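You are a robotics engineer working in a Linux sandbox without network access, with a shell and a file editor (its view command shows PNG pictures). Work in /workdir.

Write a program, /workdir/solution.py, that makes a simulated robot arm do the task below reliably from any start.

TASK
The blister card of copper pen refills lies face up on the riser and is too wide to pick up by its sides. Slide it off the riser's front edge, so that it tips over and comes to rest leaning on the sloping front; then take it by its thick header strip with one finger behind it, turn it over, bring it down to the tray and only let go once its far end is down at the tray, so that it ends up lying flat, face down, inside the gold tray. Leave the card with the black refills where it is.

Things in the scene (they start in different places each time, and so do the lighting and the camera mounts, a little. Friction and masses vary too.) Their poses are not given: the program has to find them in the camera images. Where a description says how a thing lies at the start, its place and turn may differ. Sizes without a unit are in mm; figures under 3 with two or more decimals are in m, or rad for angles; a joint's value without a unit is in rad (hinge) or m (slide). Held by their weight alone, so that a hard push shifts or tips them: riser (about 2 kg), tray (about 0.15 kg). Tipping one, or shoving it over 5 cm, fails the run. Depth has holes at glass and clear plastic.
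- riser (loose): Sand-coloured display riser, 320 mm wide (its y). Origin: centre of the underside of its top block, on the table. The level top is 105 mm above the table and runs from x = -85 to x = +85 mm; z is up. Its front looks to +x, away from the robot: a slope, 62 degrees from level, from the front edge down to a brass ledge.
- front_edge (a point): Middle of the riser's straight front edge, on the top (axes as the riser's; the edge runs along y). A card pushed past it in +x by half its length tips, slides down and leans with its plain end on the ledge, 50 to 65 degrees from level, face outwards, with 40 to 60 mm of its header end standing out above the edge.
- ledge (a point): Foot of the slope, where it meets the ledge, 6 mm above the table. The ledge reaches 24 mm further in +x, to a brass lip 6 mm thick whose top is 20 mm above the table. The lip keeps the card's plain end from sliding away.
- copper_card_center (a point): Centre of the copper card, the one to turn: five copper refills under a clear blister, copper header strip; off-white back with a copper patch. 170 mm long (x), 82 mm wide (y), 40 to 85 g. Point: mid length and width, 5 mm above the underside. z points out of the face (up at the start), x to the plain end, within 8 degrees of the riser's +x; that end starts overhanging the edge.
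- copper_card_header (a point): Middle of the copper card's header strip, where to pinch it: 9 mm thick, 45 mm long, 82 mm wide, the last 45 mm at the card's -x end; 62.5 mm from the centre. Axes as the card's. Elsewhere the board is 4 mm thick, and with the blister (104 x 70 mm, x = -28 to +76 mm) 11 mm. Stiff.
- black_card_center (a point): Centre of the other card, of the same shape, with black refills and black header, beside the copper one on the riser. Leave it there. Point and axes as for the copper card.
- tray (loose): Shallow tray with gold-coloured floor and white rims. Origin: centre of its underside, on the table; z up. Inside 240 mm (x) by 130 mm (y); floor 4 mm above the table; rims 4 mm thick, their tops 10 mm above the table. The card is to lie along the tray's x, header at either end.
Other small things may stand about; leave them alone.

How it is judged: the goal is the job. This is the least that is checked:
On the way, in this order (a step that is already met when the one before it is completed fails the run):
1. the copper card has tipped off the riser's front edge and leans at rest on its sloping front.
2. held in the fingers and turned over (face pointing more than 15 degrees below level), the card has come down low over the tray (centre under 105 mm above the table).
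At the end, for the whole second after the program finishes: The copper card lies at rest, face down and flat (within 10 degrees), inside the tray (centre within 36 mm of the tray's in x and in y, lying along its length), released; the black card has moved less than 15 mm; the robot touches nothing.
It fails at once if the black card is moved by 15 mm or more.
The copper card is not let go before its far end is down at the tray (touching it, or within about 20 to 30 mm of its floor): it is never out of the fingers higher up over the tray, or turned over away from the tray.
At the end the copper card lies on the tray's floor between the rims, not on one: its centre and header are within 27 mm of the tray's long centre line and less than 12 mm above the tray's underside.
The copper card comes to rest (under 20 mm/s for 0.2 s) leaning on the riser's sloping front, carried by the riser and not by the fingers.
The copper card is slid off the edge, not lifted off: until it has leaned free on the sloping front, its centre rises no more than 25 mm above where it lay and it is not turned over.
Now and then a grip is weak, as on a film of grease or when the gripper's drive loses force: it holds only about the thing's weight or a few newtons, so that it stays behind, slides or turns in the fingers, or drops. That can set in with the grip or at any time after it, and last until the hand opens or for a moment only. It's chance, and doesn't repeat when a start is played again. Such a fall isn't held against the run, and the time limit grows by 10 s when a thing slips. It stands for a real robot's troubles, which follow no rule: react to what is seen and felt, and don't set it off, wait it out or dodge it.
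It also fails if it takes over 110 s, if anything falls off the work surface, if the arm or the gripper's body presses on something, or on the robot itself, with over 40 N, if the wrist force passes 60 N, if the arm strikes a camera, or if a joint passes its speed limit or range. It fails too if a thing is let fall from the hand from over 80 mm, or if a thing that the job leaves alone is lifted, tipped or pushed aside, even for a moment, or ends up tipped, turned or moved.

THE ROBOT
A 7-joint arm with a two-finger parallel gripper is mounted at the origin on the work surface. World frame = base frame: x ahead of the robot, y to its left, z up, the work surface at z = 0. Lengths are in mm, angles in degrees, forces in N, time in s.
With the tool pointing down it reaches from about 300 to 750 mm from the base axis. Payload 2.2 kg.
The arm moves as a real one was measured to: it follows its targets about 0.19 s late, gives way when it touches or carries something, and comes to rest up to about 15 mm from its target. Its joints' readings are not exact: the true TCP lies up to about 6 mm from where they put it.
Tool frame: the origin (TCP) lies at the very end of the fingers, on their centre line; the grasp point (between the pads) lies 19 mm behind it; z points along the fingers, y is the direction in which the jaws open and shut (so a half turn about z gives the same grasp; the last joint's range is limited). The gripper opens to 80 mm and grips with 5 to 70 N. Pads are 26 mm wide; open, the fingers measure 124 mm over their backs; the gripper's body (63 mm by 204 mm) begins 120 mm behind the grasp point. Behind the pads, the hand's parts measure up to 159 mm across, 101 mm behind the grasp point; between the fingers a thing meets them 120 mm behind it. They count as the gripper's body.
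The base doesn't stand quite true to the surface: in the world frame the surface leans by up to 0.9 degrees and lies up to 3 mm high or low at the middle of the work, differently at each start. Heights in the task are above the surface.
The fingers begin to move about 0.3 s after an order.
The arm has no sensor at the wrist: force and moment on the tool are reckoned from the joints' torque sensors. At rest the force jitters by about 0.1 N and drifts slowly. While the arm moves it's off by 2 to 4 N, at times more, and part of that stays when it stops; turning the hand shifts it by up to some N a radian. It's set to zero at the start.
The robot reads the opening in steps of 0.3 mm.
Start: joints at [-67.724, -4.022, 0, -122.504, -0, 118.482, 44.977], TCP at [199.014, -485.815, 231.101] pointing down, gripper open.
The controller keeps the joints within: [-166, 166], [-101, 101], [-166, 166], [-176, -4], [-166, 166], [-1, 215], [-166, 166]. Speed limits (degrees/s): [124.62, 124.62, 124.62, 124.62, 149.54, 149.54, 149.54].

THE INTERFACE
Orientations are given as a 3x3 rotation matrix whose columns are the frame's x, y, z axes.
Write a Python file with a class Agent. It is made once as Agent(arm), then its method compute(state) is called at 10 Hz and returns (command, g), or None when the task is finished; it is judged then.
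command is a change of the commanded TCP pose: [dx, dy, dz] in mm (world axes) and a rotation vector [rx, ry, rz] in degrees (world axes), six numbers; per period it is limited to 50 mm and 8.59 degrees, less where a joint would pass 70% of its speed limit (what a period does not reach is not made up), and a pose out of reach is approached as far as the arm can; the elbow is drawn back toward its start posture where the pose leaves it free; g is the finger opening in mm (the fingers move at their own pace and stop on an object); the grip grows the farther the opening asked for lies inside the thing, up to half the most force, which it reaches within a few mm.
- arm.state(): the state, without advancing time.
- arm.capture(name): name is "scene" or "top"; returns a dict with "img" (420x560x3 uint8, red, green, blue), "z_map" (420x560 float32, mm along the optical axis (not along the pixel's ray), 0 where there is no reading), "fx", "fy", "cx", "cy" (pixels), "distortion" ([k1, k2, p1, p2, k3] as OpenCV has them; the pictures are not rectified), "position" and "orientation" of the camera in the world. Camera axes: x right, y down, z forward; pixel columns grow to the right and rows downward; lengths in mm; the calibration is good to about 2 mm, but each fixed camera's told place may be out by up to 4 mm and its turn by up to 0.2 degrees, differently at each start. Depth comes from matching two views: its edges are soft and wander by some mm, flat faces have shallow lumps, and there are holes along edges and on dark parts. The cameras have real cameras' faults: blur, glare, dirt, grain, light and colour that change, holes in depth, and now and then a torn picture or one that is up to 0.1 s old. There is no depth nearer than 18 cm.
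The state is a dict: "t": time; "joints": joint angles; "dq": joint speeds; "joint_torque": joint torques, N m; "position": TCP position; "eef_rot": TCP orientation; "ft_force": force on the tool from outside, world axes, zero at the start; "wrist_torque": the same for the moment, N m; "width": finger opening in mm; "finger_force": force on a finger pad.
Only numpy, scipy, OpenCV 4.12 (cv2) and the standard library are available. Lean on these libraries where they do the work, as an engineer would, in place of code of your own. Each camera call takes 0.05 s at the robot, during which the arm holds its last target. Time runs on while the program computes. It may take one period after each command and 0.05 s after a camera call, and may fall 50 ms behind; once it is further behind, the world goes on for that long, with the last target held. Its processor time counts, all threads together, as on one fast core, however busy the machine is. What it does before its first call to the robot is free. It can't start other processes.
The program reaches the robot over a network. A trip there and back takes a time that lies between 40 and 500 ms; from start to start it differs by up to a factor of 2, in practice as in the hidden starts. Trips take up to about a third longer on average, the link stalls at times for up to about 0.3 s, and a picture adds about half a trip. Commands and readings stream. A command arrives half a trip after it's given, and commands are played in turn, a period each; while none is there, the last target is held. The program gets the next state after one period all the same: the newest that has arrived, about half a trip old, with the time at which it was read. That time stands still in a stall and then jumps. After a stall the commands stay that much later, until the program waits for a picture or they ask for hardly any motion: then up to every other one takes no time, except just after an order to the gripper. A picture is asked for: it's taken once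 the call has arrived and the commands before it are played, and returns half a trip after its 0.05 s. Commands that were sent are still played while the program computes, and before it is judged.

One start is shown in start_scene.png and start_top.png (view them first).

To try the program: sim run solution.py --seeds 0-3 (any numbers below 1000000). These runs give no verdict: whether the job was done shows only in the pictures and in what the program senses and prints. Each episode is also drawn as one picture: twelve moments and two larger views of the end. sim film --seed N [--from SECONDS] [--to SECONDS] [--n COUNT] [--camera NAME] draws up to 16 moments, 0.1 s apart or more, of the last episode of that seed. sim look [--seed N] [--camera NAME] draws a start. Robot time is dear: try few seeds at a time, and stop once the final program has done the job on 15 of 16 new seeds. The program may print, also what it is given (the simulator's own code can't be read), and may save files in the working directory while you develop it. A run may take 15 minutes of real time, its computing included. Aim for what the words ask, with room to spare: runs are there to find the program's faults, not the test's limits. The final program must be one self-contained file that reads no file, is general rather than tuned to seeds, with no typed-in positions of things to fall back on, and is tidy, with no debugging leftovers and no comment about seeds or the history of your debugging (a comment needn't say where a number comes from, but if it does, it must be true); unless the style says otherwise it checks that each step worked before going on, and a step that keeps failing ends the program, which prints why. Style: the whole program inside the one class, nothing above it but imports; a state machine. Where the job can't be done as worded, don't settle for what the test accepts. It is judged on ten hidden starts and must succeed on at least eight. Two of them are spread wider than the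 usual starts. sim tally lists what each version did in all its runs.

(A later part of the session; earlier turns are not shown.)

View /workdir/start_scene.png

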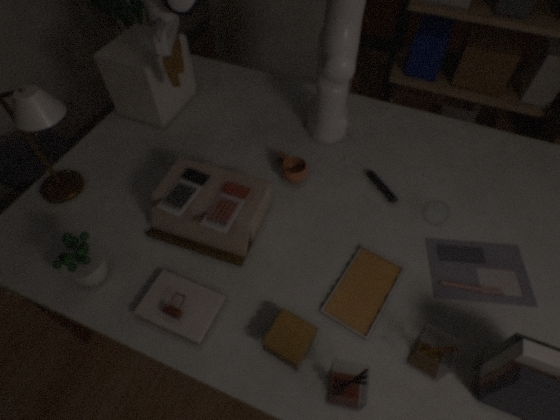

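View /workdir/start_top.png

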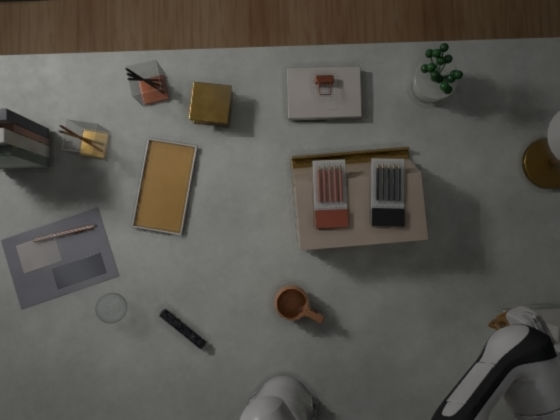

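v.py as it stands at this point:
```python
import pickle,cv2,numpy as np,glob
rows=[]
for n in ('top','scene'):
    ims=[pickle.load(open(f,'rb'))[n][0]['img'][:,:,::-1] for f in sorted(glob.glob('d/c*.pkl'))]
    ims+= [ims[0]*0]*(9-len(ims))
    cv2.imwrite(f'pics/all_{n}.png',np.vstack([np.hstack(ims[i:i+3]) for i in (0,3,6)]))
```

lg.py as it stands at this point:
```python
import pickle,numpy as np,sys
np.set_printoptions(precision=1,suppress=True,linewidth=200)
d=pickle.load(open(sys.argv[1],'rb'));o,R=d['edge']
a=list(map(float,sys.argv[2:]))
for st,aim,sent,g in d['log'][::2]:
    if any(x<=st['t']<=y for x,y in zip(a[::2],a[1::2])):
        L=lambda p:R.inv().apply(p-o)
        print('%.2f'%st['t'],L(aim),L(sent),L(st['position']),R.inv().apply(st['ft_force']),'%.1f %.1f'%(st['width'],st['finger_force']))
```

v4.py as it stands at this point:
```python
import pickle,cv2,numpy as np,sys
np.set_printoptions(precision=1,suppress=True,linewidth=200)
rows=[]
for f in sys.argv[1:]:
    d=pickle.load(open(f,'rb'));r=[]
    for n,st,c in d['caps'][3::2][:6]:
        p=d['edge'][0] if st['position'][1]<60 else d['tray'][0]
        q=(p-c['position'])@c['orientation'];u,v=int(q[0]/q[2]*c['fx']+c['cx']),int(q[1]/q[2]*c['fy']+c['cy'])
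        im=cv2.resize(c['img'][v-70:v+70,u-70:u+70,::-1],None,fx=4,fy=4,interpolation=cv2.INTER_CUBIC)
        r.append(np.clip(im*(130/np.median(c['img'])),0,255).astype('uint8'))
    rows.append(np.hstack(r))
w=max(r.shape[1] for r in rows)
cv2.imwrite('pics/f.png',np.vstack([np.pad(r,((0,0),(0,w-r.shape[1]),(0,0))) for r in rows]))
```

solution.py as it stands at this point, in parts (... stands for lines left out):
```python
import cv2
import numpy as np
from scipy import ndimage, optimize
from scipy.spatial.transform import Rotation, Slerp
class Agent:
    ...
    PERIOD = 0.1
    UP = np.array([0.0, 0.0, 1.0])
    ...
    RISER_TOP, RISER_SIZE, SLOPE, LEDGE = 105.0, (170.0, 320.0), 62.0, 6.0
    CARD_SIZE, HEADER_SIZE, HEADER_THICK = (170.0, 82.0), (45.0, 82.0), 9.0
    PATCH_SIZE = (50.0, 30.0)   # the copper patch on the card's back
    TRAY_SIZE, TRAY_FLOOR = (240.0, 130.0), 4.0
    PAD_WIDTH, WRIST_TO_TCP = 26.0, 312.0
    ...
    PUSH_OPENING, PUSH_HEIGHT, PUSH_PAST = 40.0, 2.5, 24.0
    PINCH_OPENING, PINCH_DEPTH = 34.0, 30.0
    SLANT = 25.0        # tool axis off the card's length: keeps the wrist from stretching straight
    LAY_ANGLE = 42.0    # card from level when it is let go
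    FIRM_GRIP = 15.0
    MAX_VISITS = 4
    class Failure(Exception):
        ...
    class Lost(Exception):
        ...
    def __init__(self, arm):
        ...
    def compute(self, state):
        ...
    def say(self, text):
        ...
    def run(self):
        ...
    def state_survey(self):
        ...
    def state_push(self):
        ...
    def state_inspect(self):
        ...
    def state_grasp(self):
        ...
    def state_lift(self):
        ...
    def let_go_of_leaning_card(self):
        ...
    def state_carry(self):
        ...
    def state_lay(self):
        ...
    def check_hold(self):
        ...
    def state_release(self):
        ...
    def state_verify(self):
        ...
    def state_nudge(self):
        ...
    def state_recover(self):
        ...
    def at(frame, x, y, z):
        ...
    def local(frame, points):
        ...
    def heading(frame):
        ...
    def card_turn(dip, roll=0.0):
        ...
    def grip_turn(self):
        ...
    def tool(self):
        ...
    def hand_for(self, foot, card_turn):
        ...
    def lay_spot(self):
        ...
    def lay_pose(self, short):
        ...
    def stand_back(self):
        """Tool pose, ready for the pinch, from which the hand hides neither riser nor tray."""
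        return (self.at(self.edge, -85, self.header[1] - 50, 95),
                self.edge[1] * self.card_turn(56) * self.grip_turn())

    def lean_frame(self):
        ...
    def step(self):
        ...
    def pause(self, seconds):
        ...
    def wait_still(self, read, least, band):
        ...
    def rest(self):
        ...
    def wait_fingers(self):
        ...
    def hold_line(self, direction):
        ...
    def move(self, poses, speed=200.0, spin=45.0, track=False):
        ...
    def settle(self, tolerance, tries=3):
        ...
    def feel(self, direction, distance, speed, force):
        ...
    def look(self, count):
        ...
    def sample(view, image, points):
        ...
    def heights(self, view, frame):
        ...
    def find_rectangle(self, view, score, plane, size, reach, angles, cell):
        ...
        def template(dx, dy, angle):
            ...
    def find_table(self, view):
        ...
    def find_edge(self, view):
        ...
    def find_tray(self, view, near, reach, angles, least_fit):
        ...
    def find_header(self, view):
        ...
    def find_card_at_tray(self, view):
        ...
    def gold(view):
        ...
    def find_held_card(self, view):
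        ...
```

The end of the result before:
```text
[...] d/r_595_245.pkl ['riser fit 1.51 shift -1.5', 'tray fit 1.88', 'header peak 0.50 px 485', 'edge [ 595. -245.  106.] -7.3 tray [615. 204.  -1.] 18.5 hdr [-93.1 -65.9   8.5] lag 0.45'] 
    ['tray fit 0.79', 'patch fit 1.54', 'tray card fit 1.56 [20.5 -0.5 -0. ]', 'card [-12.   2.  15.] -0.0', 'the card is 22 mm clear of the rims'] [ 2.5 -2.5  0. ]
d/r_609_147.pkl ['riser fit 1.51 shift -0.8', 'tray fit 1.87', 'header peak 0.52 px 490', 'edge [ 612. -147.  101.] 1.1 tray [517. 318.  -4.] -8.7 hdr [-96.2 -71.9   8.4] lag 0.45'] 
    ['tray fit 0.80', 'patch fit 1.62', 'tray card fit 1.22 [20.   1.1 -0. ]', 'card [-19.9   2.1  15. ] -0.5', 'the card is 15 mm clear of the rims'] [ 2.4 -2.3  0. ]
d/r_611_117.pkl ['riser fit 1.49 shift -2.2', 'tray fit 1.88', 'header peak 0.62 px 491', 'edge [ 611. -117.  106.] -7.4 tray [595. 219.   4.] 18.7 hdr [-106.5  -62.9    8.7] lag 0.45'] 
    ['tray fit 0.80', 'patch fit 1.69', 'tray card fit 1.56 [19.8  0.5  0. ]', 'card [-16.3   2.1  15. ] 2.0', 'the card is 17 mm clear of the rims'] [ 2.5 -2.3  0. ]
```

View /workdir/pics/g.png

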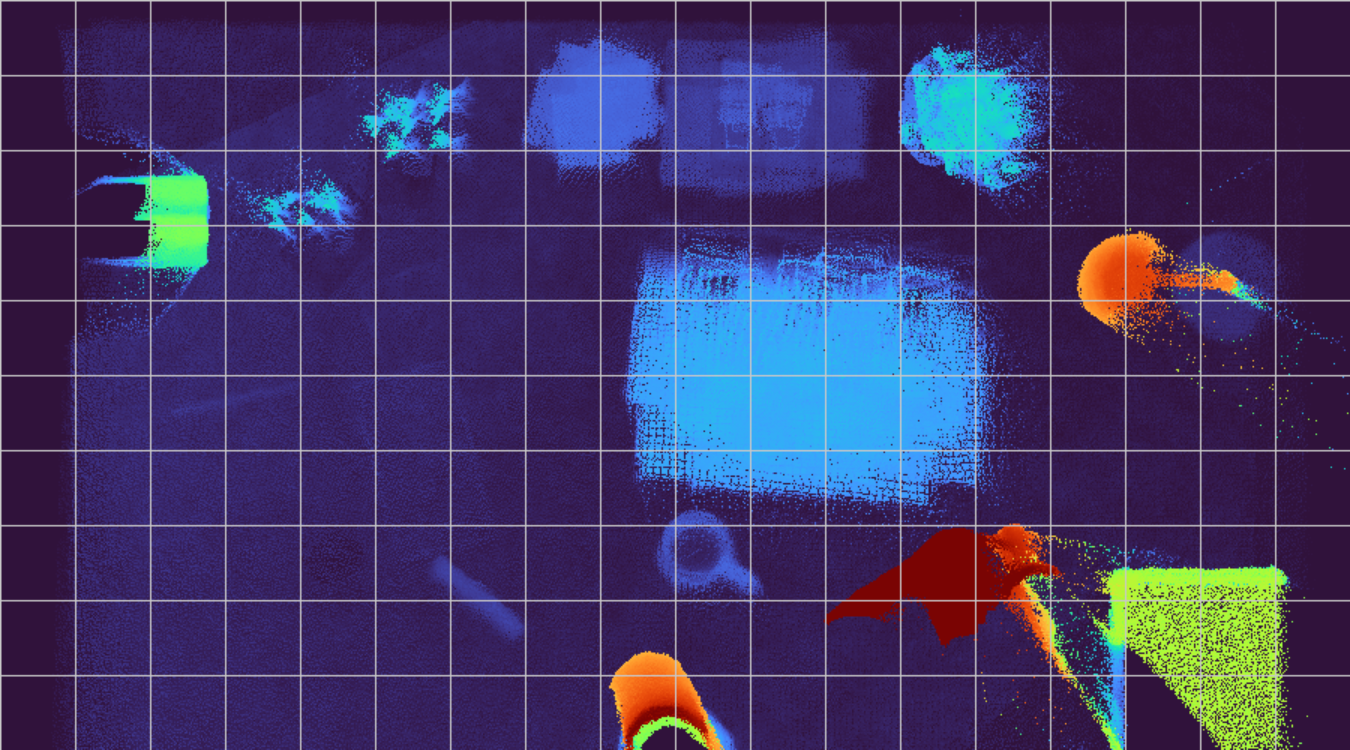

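```bash
cd /workdir; sed -i 's/self.header\[1\] - 50, 95/self.header[1] - 30, 95/' solution.py
cat > fA.py <<'E'
_B=Agent
class Agent(_B):
    def state_push(s):
        s.PUSH_PAST=-12 if s.visits['push']==1 else 19
        return (yield from super().state_push())
    def state_lift(s):
        if s.visits['lift']==1:
            s.opening=12.; yield from s.pause(.5); s.late=6
        return (yield from super().state_lift())
    def step(s):
        if getattr(s,'late',0):
            s.late-=1
            if not s.late: s.late2=8
        elif getattr(s,'late2',0):
            s.late2-=1
            if not s.late2: s.opening=0.
        yield from super().step()
E
cat > fB.py <<'E'
_B=Agent
class Agent(_B):
    def state_lay(s):
        s.opening=12.; yield from s.pause(1.2); s.opening=0.; yield from s.pause(1.2)
        return (yield from super().state_lay())
E
cat > fC.py <<'E'
_B=Agent
class Agent(_B):
    def lay_spot(s): return super().lay_spot()+s.tray[1].apply([0,40,4])
E
cat > fD.py <<'E'
_B=Agent
class Agent(_B):
    def state_carry(s):
        s.k=0
        r=yield from super().state_carry()
        s.k=None; s.opening=0.
        return r
    def step(s):
        if getattr(s,'k',None) is not None:
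            s.k+=1; s.opening=8.7 if s.k<45 else 0.
        yield from super().step()
E
F='survey|riser fit|tray fit|peak 0|printed|settle'
i=10; for v in A B C D; do cat solution.py hook.py f$v.py > dev$v.py; echo == $v; sim run dev$v.py --seeds $i | grep -v -E "$F"; i=$((i+1)); done
```

```text
== A
seed 10: ran (76.97 s, 0.75 s of it while the program computed)
  peaks (forces smoothed over 0.04 s; joint_speed as a share of its limit): {'wrist_N': 7.55, 'joint_speed': 0.48}
    [  1.1] edge [ 640. -123.  104.] -6.4 tray [511. 180.   3.] -14.4 hdr [-102.7  -71.6    8.9] lag 0.57
    [  1.1] push
    [  8.5] z_error 3.8
    [ 12.3] inspect
    [ 15.8] hdr [-78.9 -73.4   9. ]
    [ 15.8] the card lies on the riser's top
    [ 15.8] push
    [ 22.4] z_error 3.9
    [ 26.9] inspect
    [ 30.4] hdr [-10.4 -61.4  28. ]
    [ 30.4] grasp
    [ 37.9] blocked False depth 29.4 [29.4  6.8  0.3]
    [ 39.2] width 7.2 force 35.0
    [ 39.2] lift
    [ 41.8] the card has left the fingers
    [ 41.8] recover
    [ 43.7] inspect
    [ 45.3] hdr [-10.  -61.5  25.9]
    [ 45.3] grasp
    [ 52.1] blocked False depth 28.4 [28.4  8.   1.8]
    [ 53.3] width 7.8 force 21.2
    [ 53.3] lift
    [ 55.8] carry
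    [ 61.5] lay
    [ 62.3] held fit 1.51 level -0.3
    [ 62.3] in hand [-0.3  3.5  4.8] [0.  0.  0.6]
    [ 69.1] held fit 1.56 level 5.5
    [ 69.1] in hand [ 0.5  0.5 -1. ] [-0.   0.  -0.1]
    [ 69.1] touched False foot 1.7 -1.7 -2.8 skew 0.1
    [ 69.1] release
    [ 73.7] verify
    [ 75.4] patch fit 1.71
    [ 75.4] tray card fit 1.50 [20.4  0.5 -0. ]
    [ 75.4] card [ 4.5  0.3 15. ] -2.8
    [ 75.4] the card is 20 mm clear of the rims
    [ 75.4] done: the card lies face down in the tray
    /workdir/d/r_640_123.pkl
seed 10 drawn, picture: /workdir/pics/film_20_10.png
1 run
== B
seed 11: ran (109.69 s, 1.22 s of it while the program computed)
  peaks (forces smoothed over 0.04 s; joint_speed as a share of its limit): {'wrist_N': 9.08, 'joint_speed': 0.54}
    [  1.4] edge [563. -79. 105.] -8.4 tray [524. 298.  -2.] 7.0 hdr [-111.1   81.1    8.3] lag 0.62
    [  1.4] push
    [  9.9] z_error -0.2
    [ 16.0] inspect
    [ 19.8] hdr [-13.2  87.7  31.4]
    [ 19.8] grasp
    [ 27.0] blocked False depth 29.8 [29.8  6.4  0.1]
    [ 28.5] width 7.8 force 18.2
    [ 28.5] lift
    [ 30.8] carry
    [ 37.1] lay
    [ 40.6] held fit 0.86 level -12.7
    [ 45.3] the card has left the fingers
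    [ 45.3] recover
    [ 51.0] inspect
    [ 53.0] patch fit 0.00
    [ 53.0] the card is neither on the riser nor face down in the tray
    [ 53.0] inspect
    [ 55.2] hdr [-13.1  64.7  31.2]
    [ 55.2] grasp
    [ 63.9] blocked False depth 24.9 [24.9  6.8  0.2]
    [ 65.5] width 8.4 force 8.6
    [ 65.5] lift
    [ 66.9] the card has left the fingers
    [ 66.9] recover
    [ 69.4] inspect
    [ 71.3] hdr [-12.6  64.5  28.5]
    [ 71.3] grasp
    [ 79.5] blocked False depth 30.0 [30.   6.4  0.1]
    [ 80.8] width 6.9 force 35.0
    [ 80.8] lift
    [ 83.1] carry
    [ 89.3] lay
    [ 92.7] held fit 0.96 level -10.2
    [ 99.5] held fit 1.18 level 5.2
    [ 99.5] in hand [ 4.5  1.4 -0.7] [-0.  -0.  -1.9]
    [ 99.5] touched False foot 4.7 -1.2 -5.5 skew 1.8
    [ 99.5] release
    [104.3] verify
    [106.4] patch fit 1.30
    [106.4] the card is not seen face down at the tray
    [106.4] verify
    [108.1] patch fit 1.57
    [108.1] tray card fit 0.86 [23.5 -1.6  0. ]
    [108.1] card [21.3  1.3 15. ] -2.9
    [108.1] the card is 12 mm clear of the rims
    [108.1] done: the card lies face down in the tray
    /workdir/d/r_563_79.pkl
seed 11 drawn, picture: /workdir/pics/film_21_11.png
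1 run
== C
seed 12: ran (70.93 s, 0.68 s of it while the program computed)
  peaks (forces smoothed over 0.04 s; joint_speed as a share of its limit): {'wrist_N': 7.25, 'joint_speed': 0.48}
    [  1.1] edge [ 604. -149.  105.] -6.3 tray [427. 298.  -4.] -0.2 hdr [-91.7 -63.9   8.3] lag 0.57
    [  1.1] push
    [  8.2] z_error 6.6
    [ 13.3] inspect
    [ 16.8] hdr [-11.8 -49.5  30.6]
    [ 16.8] grasp
    [ 23.7] blocked False depth 29.9 [29.9  6.7  0.2]
    [ 24.9] width 6.9 force 35.0
    [ 24.9] lift
    [ 27.4] carry
    [ 36.1] lay
    [ 37.0] held fit 1.52 level -0.6
    [ 37.0] in hand [ 3.5 -3.   5.1] [-0.  -0.   0.3]
    [ 43.2] held fit 1.48 level 6.0
    [ 43.2] in hand [ 6.9  3.1 -1.5] [-0. -0.  1.]
    [ 43.2] touched True foot 6.2 -3.1 -2.6 skew 1.1
    [ 43.2] release
    [ 47.8] verify
    [ 49.9] patch fit 1.70
    [ 49.9] tray card fit 1.02 [20.5  4.5 -0. ]
    [ 49.9] card [14.1 33.6 15. ] -1.7
    [ 49.9] the card is -12 mm clear of the rims
    [ 49.9] nudge
    [ 67.6] verify
    [ 69.4] patch fit 1.75
    [ 69.4] tray card fit 1.09 [20.5  2.5  0. ]
    [ 69.4] card [ 9.1 17.  15. ] 0.0
    [ 69.4] the card is 7 mm clear of the rims
    [ 69.4] done: the card lies face down in the tray
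    /workdir/d/r_604_149.pkl
seed 12 drawn, picture: /workdir/pics/film_22_12.png
1 run
== D
seed 13: ran (57.63 s, 0.86 s of it while the program computed)
  peaks (forces smoothed over 0.04 s; joint_speed as a share of its limit): {'wrist_N': 8.52, 'joint_speed': 0.44}
    [  1.7] edge [631. -80. 103.] -4.2 tray [533. 370.   1.] 1.3 hdr [-92.4 -58.5   9.1] lag 0.69
    [  1.7] push
    [ 10.3] z_error 3.4
    [ 15.5] inspect
    [ 19.4] hdr [-13.  -43.7  31.5]
    [ 19.4] grasp
    [ 27.2] blocked False depth 28.8 [28.8  6.5  0. ]
    [ 28.7] width 7.2 force 35.0
    [ 28.7] lift
    [ 31.9] carry
    [ 40.3] lay
    [ 41.6] held fit 1.45 level 1.4
    [ 41.6] in hand [-2.6  0.6  3.1] [-0.   0.   0.5]
    [ 48.8] held fit 1.40 level 5.7
    [ 48.8] in hand [12.5 -0.4 -1.2] [-0. -0. -0.]
    [ 48.8] touched True foot 10.5 0.9 -4.1 skew 0.1
    [ 48.8] release
    [ 53.6] verify
    [ 55.9] patch fit 1.66
    [ 55.9] tray card fit 1.22 [20.8  1.7  0. ]
    [ 55.9] card [ 5.9  3.2 15. ] -1.1
    [ 55.9] the card is 19 mm clear of the rims
    [ 55.9] done: the card lies face down in the tray
    /workdir/d/r_631_80.pkl
seed 13 drawn, picture: /workdir/pics/film_23_13.png
1 run
```

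```bash
cd /workdir; sim film --seed 11 --from 26 --to 56 --n 16 --camera top; python3 lg.py d/r_563_79.pkl 26.5 47 51 55 63 67| cut -c1-150; python3 v4.py d/r_563_79.pkl
```

View /workdir/pics/film_21_11.png

```text
picture: /workdir/pics/part_0_11.png
26.53 [-10.1  94.7  18.8] [-2.5 95.9 22.6] [-12.8  93.8  22.7] [-3.9 -4.5 -0.6] 34.1 0.0
26.73 [-10.1  94.7  18.8] [-2.5 96.  22.6] [-11.2  93.8  20.2] [-3.8 -4.2 -1.2] 34.1 0.0
26.93 [-10.1  94.7  18.8] [-2.5 96.2 22.6] [-10.3  94.   19. ] [-3.6 -4.1 -1.2] 34.1 0.0
27.12 [-10.1  94.7  18.8] [-2.5 96.2 22.6] [-10.1  94.3  19.1] [-3.8 -4.1 -1.2] 34.1 0.0
27.33 [-10.1  94.7  18.8] [-2.5 96.2 22.6] [-10.   94.5  19.2] [-3.4 -4.2 -1.2] 34.1 0.0
27.53 [-10.1  94.7  18.8] [-2.5 96.2 22.6] [-10.   94.7  19.2] [-3.2 -4.1 -1.4] 34.1 0.0
27.72 [-10.1  94.7  18.8] [-2.5 96.2 22.6] [-10.   94.7  19.2] [-3.2 -4.4 -1.4] 30.6 0.0
27.93 [-10.1  94.7  18.8] [-2.5 96.2 22.6] [-6.6 94.7 22.3] [-0.4 -2.8 -1.3] 11.0 1.3
28.12 [-10.1  94.7  18.8] [-2.5 96.2 22.6] [-5.1 94.8 23.6] [-3.8 -3.1 -0. ] 7.2 34.9
28.32 [-10.1  94.7  18.8] [-2.5 96.2 22.6] [-5.1 94.8 23.5] [-4.7 -3.2  0.5] 7.8 18.2
28.52 [-10.9  94.7  20.2] [-3.2 96.2 24. ] [-5.1 94.8 23.5] [-4.7 -3.1  0.5] 7.8 18.2
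28.69 [-14.7  94.7  27. ] [-7.1 96.2 30.9] [-5.1 94.8 23.5] [-4.8 -3.1  0.5] 7.8 18.2
28.93 [-21.7  94.7  39.4] [-14.   96.2  43.3] [-5.1 94.8 23.5] [-4.7 -3.2  0.5] 7.8 18.2
29.12 [-29.4  94.7  53.2] [-21.8  96.2  57. ] [-5.1 94.8 23.5] [-4.8 -3.3  0.5] 7.8 18.2
29.31 [-34.8  94.7  62.8] [-27.2  96.2  66.6] [-5.  95.  23.9] [-4.2 -3.2 -1.4] 7.8 18.2
29.52 [-37.1  94.7  66.9] [-29.5  96.2  70.8] [-6.4 96.  29.9] [-2.7 -3.9 -1.8] 7.8 18.2
29.72 [-37.1  94.7  66.9] [-29.5  96.2  70.8] [-11.4  96.9  42.4] [-3.3 -3.1 -2.8] 7.8 18.2
29.93 [-37.1  94.7  66.9] [-29.5  96.2  70.8] [-17.8  97.5  55.8] [-2.8 -2.6 -2.8] 7.8 18.2
30.13 [-37.1  94.7  66.9] [-29.5  96.2  70.8] [-22.4  97.3  62.1] [-4.  -2.2 -2.1] 7.8 18.2
30.32 [-37.1  94.7  66.9] [-29.5  96.2  70.8] [-24.1  97.1  62.5] [-4.1 -2.3 -2.2] 7.8 18.2
30.53 [-37.1  94.7  66.9] [-29.5  96.2  70.8] [-24.6  97.   62. ] [-3.7 -2.  -1.9] 7.8 18.2
30.73 [-37.1  94.7  66.9] [-29.5  96.2  70.8] [-24.6  97.   62. ] [-3.6 -2.  -2. ] 7.8 18.2
30.91 [-35.3  94.7  78.6] [-27.7  96.2  82.4] [-24.6  97.   62. ] [-3.5 -2.2 -1.9] 7.8 18.2
31.12 [-31.1  94.7 105.6] [-23.5  96.2 109.4] [-24.6  97.   62. ] [-3.6 -2.  -1.8] 7.8 18.2
31.30 [-25.1  94.7 144.3] [-17.5  96.2 148.1] [-24.6  97.   62. ] [-3.9 -2.2 -2.2] 7.8 18.2
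31.52 [-23.1  99.6 170.1] [-15.5 101.1 174. ] [-23.8  96.2  68.3] [-3.7 -1.3 -3.3] 7.8 18.2
31.73 [-28.7 113.6 171.9] [-21.1 115.1 175.7] [-20.3  96.2  94.3] [-1.6 -1.3 -2.7] 7.8 18.2
31.93 [-34.3 127.6 173.7] [-26.7 129.1 177.5] [-14.3  97.9 133.8] [-2.4 -3.5 -1.2] 7.8 18.2
32.12 [-39.9 141.7 175.5] [-32.3 143.1 179.3] [-15.8 104.2 165.7] [-1.4 -5.  -1.3] 7.8 18.2
32.33 [-45.5 155.7 177.3] [-37.8 157.1 181.1] [-28.3 118.2 173.5] [-1.6 -5.4 -2.1] 7.8 18.2
32.52 [-51.1 169.7 179. ] [-43.4 171.2 182.9] [-36.2 129.  175.6] [-0.9 -3.2 -2.1] 7.8 18.2
32.73 [-56.7 183.7 180.8] [-49.  185.2 184.6] [-42.6 143.8 177. ] [ 0.9 -3.5 -0.5] 7.8 18.2
32.93 [-62.3 197.7 182.6] [-54.6 199.2 186.4] [-48.  157.8 178.4] [ 1.4 -1.5 -0.5] 7.8 18.2
33.12 [-67.8 211.7 184.4] [-60.2 213.2 188.2] [-53.4 171.6 179.8] [ 1.6 -2.7 -0.7] 7.8 18.2
33.31 [-73.3 225.8 179.6] [-65.7 227.2 183.4] [-58.6 184.7 181.2] [ 2.1 -2.8 -2.2] 7.8 18.2
33.50 [-78.8 239.8 173.5] [-71.2 241.2 177.3] [-64.1 198.1 182.5] [ 3.8 -0.9 -1.9] 7.8 18.2
33.73 [-84.3 253.8 167.4] [-76.6 255.3 171.2] [-69.2 213.9 183.2] [ 2.4 -0.8 -0.1] 7.8 18.2
33.92 [-89.8 267.8 161.3] [-82.1 269.3 165.1] [-70.  229.2 177.1] [ 5.8 -0.1  1.5] 7.8 18.2
34.12 [-95.2 281.8 155.2] [-87.6 283.3 159. ] [-76.1 242.9 172.5] [ 3.1 -1.5  1.6] 7.8 18.2
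34.33 [-100.7  295.8  149.1] [-93.1 297.3 152.9] [-80.5 258.4 170.5] [ 2.1  2.7 -0.8] 7.8 18.2
34.53 [-106.2  309.8  143. ] [-98.5 311.3 146.8] [-83.  275.2 161.7] [3.1 3.  0.4] 7.8 18.2
34.73 [-111.7  323.8  136.9] [-104.   325.3  140.7] [-86.4 291.1 151.9] [ 2.4  4.  -1.7] 7.8 18.2
34.92 [-117.2  337.9  130.8] [-109.5  339.3  134.6] [-91.  305.2 145.5] [1.7 3.9 1. ] 7.8 18.2
35.12 [-122.6  351.9  124.6] [-115.   353.3  128.5] [-96.2 318.6 139.9] [2.1 5.9 0.1] 7.8 18.2
35.32 [-134.   349.1   88.1] [-126.3  350.6   91.9] [-101.4  332.2  133.4] [1.4 5.1 0.7] 7.8 18.2
35.52 [-144.3  346.3   54.5] [-136.6  347.7   58.4] [-106.4  345.6  126.7] [ 0.4  4.7 -1.2] 7.8 18.2
35.73 [-150.   344.7   35.9] [-142.4  346.2   39.7] [-111.2  358.   118.5] [-0.6  6.3  0.6] 7.8 18.2
35.92 [-151.2  344.4   32.2] [-143.5  345.8   36. ] [-119.4  355.3   90.8] [-1.2  5.1 -0.3] 7.8 18.2
36.12 [-151.2  344.4   32.2] [-143.5  345.8   36. ] [-135.9  345.4   56.7] [-1.1  2.4 -2.5] 7.8 18.2
36.32 [-151.2  344.4   32.2] [-143.5  345.8   36. ] [-146.   342.9   36.1] [-3.6  4.6 -2.6] 7.8 18.2
36.52 [-151.2  344.4   32.2] [-143.5  345.8   36. ] [-147.   342.8   30. ] [-3.1  4.9 -1.9] 7.8 18.2
36.72 [-151.2  344.4   32.2] [-143.5  345.8   36. ] [-145.6  341.8   30.5] [-3.2  4.9 -2.1] 7.8 18.2
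36.90 [-151.2  344.4   32.2] [-143.5  345.8   36. ] [-145.3  341.6   30.7] [-3.1  4.8 -2.3] 7.8 18.2
37.09 [-151.2  344.4   32.2] [-143.5  345.8   36. ] [-145.2  341.6   30.9] [-3.2  5.  -2.7] 7.8 18.2
37.33 [-151.2  344.4   32.2] [-143.5  345.8   36. ] [-145.   341.5   31.2] [-3.3  5.  -2.7] 7.8 18.2
37.52 [-151.2  344.4   32.2] [-143.5  345.8   36. ] [-144.8  341.3   31.4] [-3.4  5.1 -2.8] 7.8 18.2
37.72 [-151.2  344.4   32.2] [-143.5  345.8   36. ] [-144.6  341.2   31.6] [-3.2  5.4 -2.7] 7.8 18.2
37.92 [-151.2  344.4   32.2] [-143.5  345.8   36. ] [-144.4  341.2   31.8] [-3.5  5.  -2.1] 11.8 0.1
38.13 [-151.2  344.4   32.2] [-143.5  345.8   36. ] [-144.3  341.2   32. ] [-3.6  5.  -2.1] 12.1 0.1
38.32 [-151.2  344.4   32.2] [-143.5  345.8   36. ] [-144.2  341.1   32.2] [-3.6  5.5 -2.2] 12.1 0.1
38.52 [-151.2  344.4   32.2] [-143.5  345.8   36. ] [-144.1  341.1   32.4] [-3.9  5.5 -2.1] 12.1 0.1
38.73 [-151.2  344.4   32.2] [-143.5  345.8   36. ] [-143.9  341.    32.6] [-3.9  5.4 -2.2] 12.1 0.1
38.91 [-151.2  344.4   32.2] [-143.5  345.8   36. ] [-143.8  341.    32.8] [-3.8  5.4 -2. ] 12.1 0.1
39.12 [-151.2  344.4   32.2] [-143.5  345.8   36. ] [-143.7  341.    32.8] [-3.6  5.4 -2.2] 4.6 34.4
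39.33 [-151.2  344.4   32.2] [-143.5  345.8   36. ] [-143.5  341.    32.8] [-3.7  5.6 -2.2] 4.6 34.4
39.43 [-149.8  344.7   31.5] [-142.2  346.2   35.3] [-143.4  341.    32.9] [-4.1  5.5 -2.3] 4.6 34.4
40.97 [-143.3  346.5   28. ] [-135.6  348.    31.8] [-143.3  341.3   33. ] [-4.   5.6 -2.6] 4.6 34.4
41.16 [-131.4  349.8   21.8] [-123.8  351.2   25.6] [-143.3  341.3   33. ] [-4.   5.3 -2.5] 4.6 34.4
41.37 [-119.6  353.    15.5] [-111.9  354.5   19.3] [-142.5  340.7   32.7] [-3.9  5.2 -1.9] 4.6 34.4
41.58 [-113.   354.8   12.1] [-105.4  356.3   15.9] [-139.5  339.3   31.7] [-4.8  5.3 -1.3] 4.6 34.4
41.77 [-111.7  355.1   11.4] [-104.   356.6   15.2] [-130.2  340.6   28.6] [-3.   5.1 -0.8] 4.6 34.3
41.97 [-111.7  355.1   11.4] [-104.   356.6   15.2] [-119.2  343.6   23.9] [-3.6  5.4  1.1] 4.6 34.3
42.17 [-111.7  355.1   11.4] [-104.   356.6   15.2] [-111.3  346.3   19.7] [-3.9  5.5  1.4] 4.6 34.5
42.37 [-111.7  355.1   11.4] [-104.   356.6   15.2] [-108.6  347.3   18.3] [-2.8  4.9  1.7] 4.6 34.6
42.57 [-111.7  355.1   11.4] [-104.   356.6   15.2] [-108.   347.4   18.2] [-2.8  4.9  1.7] 4.6 34.6
42.77 [-111.7  355.1   11.4] [-104.   356.6   15.2] [-107.9  347.6   18.2] [-2.9  4.9  1.7] 4.6 34.6
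42.98 [-111.7  355.1   11.4] [-107.9  364.1    8.3] [-107.8  347.7   18.2] [-2.8  4.7  1.5] 4.6 34.6
43.16 [-111.7  355.1   11.4] [-107.9  364.1    8.3] [-107.7  347.7   18.2] [-2.7  4.6  1.2] 4.6 34.6
43.38 [-111.7  355.1   11.4] [-107.9  364.1    8.3] [-108.3  350.3   17. ] [-1.7  3.4  1.7] 4.6 34.6
43.57 [-111.7  355.1   11.4] [-107.9  364.1    8.3] [-109.9  354.1   12.9] [-1.7  2.5  1.2] 4.3 34.9
43.77 [-111.7  355.1   11.4] [-107.9  364.1    8.3] [-110.1  354.2   11.9] [-1.9  2.8  1.1] 4.3 35.0
43.96 [-111.7  355.2   10.2] [-108.   364.2    7.1] [-110.   354.4   11.9] [-1.8  2.9  0.9] 4.3 35.0
44.17 [-111.7  355.2    7.8] [-108.4  364.3    4.7] [-109.9  354.4   12. ] [-2.   2.8  1.1] 4.3 35.0
44.34 [-111.7  355.2    5.4] [-108.8  364.5    2.3] [-109.9  354.5   12. ] [-2.2  2.7  1.2] 4.3 35.0
44.57 [-111.7  355.2    3. ] [-109.1  364.6   -0.1] [-110.   354.5   11.6] [-2.4  2.9  1.3] 4.3 35.0
44.69 [-111.7  355.2    0.6] [-109.4  364.7   -2.5] [-110.4  354.6   10.4] [-1.4  3.2 -0.1] 4.9 26.1
44.97 [-111.7  355.2   -1.8] [-109.3  364.8   -4.9] [-112.6  354.9    3.1] [-1.4  3.3 -1.5] 7.5 7.0
45.17 [-111.8  355.2   -4.2] [-109.   364.9   -7.3] [-113.2  354.7    1. ] [-1.7  3.6 -2.2] 5.8 14.0
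45.37 [-111.7  355.2    6.5] [-108.8  364.9    3.4] [-113.5  354.8   -0.7] [-2.   2.8 -2.5] 1.2 34.9
45.56 [-111.6  355.    34.3] [-108.7  364.7   31.3] [-113.9  354.7   -2.9] [-2.   2.4 -2.8] 1.2 34.9
45.77 [-111.4  354.8   74. ] [-108.5  364.5   71. ] [-113.7  354.7   -5.3] [-3.1  2.3 -2.9] 1.2 35.0
45.88 [-111.1  354.1  112.5] [-108.2  363.8  109.5] [-113.5  354.8   -5.8] [-2.6  2.4 -3.5] 1.2 35.0
46.17 [-106.9  340.1  119.7] [-104.   349.8  116.7] [-108.8  361.2    4.9] [-2.2  3.1 -4.8] 1.2 34.9
46.37 [-102.6  326.1  126.9] [-99.8 335.8 123.9] [-104.2  367.7   35.3] [-1.5  3.2 -3.3] 1.4 35.4
46.57 [-98.4 312.1 134.2] [-95.5 321.8 131.1] [-101.   368.8   78.5] [-1.6  5.4 -2.1] 1.4 35.4
46.76 [-94.2 298.1 141.4] [-91.3 307.8 138.3] [-103.7  358.7  106. ] [-2.2  5.4 -0.8] 1.4 35.2
46.98 [-89.9 284.1 148.6] [-87.1 293.8 145.5] [-102.8  341.4  116.5] [-2.   4.6 -0.1] 1.4 35.2
51.17 [-94.4  67.2  86. ] [-91.5  76.9  83. ] [-79.3  67.2  86. ] [-1.3 -1.8 -2.6] 1.4 36.6
51.36 [-86.9  59.6  93.2] [-84.   69.3  90.2] [-79.3  67.2  86.1] [-1.2 -1.7 -2.7] 1.4 36.6
51.56 [-85.   57.7  95. ] [-82.1  67.4  92. ] [-79.3  67.4  86. ] [-1.6 -2.1 -2.1] 1.4 36.6
51.73 [-85.   57.7  95. ] [-82.1  67.4  92. ] [-81.9  69.6  83.3] [-2.1 -3.3 -1.3] 3.8 15.7
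53.19 [-90.7  61.9  89.8] [-87.8  71.6  86.8] [-84.3  68.3  82.1] [-1.8 -1.3 -3.4] 34.1 0.0
53.39 [-96.4  66.2  84.6] [-93.5  75.9  81.6] [-84.3  68.3  82.1] [-1.9 -1.3 -3.3] 34.1 0.0
53.58 [-86.9  59.1  93.3] [-84.   68.8  90.2] [-84.3  68.4  82.1] [-1.8 -1.3 -3.4] 34.1 0.0
53.58 [-85.   57.7  95. ] [-82.1  67.4  92. ] [-84.3  68.4  82.1] [-1.8 -1.3 -3.4] 34.1 0.0
53.99 [-85.   57.7  95. ] [-82.1  67.4  92. ] [-91.7  74.2  75.4] [-2.5 -1.1 -1.6] 34.1 0.0
63.00 [-10.   71.7  18.7] [-4.9 73.4 26.9] [-19.6  71.8  32.2] [-2.1 -1.4 -2.2] 34.1 0.0
63.22 [-10.   71.7  18.7] [-4.9 73.4 26.9] [-17.4  71.7  29.4] [-2.6 -1.7 -2.2] 34.1 0.0
63.43 [-10.   71.7  18.7] [-4.9 73.4 26.9] [-15.4  71.7  26.6] [-2.9 -0.9 -2.3] 34.1 0.0
63.60 [-10.   71.7  18.7] [-4.9 73.4 26.9] [-13.9  71.7  24.4] [-3.  -0.7 -3. ] 34.1 0.0
63.83 [-10.   71.7  18.7] [-4.9 73.4 26.9] [-12.8  71.6  23. ] [-2.9 -1.1 -2.3] 34.1 0.0
64.03 [-10.   71.7  18.7] [-4.9 73.4 26.9] [-12.6  71.6  23. ] [-2.8 -1.3 -2.5] 34.1 0.0
64.22 [-10.   71.7  18.7] [-4.9 73.4 26.9] [-12.5  71.6  23.1] [-3.  -1.4 -2.5] 34.1 0.0
64.43 [-10.   71.7  18.7] [-4.9 73.4 26.9] [-12.5  71.6  23.1] [-3.  -1.4 -2.4] 34.1 0.0
64.63 [-10.   71.7  18.7] [-4.9 73.4 26.9] [-12.5  71.6  23.1] [-3.1 -1.4 -2.6] 33.8 0.0
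64.81 [-10.   71.7  18.7] [-4.9 73.4 26.9] [-12.5  71.6  23.1] [-2.6 -1.4 -2.5] 19.9 0.3
65.03 [-10.   71.7  18.7] [-4.9 73.4 26.9] [-8.1 71.6 26.9] [-3.7 -3.  -2.9] 6.6 35.0
65.22 [-10.   71.7  18.7] [-4.9 73.4 26.9] [-8.2 71.5 26.8] [-3.6 -2.8 -2.9] 8.4 8.7
65.42 [-10.   71.7  18.7] [-4.9 73.4 26.9] [-8.2 71.5 26.8] [-3.4 -2.8 -2.9] 8.4 8.6
65.62 [-12.3  71.7  22.8] [-7.2 73.4 31. ] [-8.2 71.5 26.8] [-3.5 -3.  -2.9] 8.4 8.6
65.79 [-17.7  71.7  32.4] [-12.7  73.4  40.7] [-8.2 71.5 26.8] [-3.6 -3.  -3. ] 8.4 8.6
66.03 [-25.4  71.7  46.2] [-20.4  73.4  54.4] [-8.2 71.5 26.8] [-3.5 -2.9 -3. ] 8.4 8.6
66.22 [-32.4  71.7  58.5] [-27.4  73.4  66.8] [-8.2 71.5 26.8] [-3.5 -2.9 -2.8] 8.4 8.6
66.42 [-36.3  71.7  65.4] [-31.2  73.4  73.7] [-7.8 71.6 27.9] [-3.1 -2.7 -4.8] 8.4 8.6
66.62 [-37.1  71.7  66.8] [-32.   73.4  75. ] [-8.8 71.8 35.1] [-2.1 -2.8 -4.6] 8.1 8.6
66.83 [-37.1  71.7  66.8] [-32.   73.4  75. ] [-13.8  71.9  49.8] [-3.1 -2.8 -3.1] 3.5 7.2
67.00 [-37.   71.7  77.4] [-32.   73.4  85.7] [-18.5  72.2  61.8] [-2.7 -2.1 -1.7] 0.6 0.0
```

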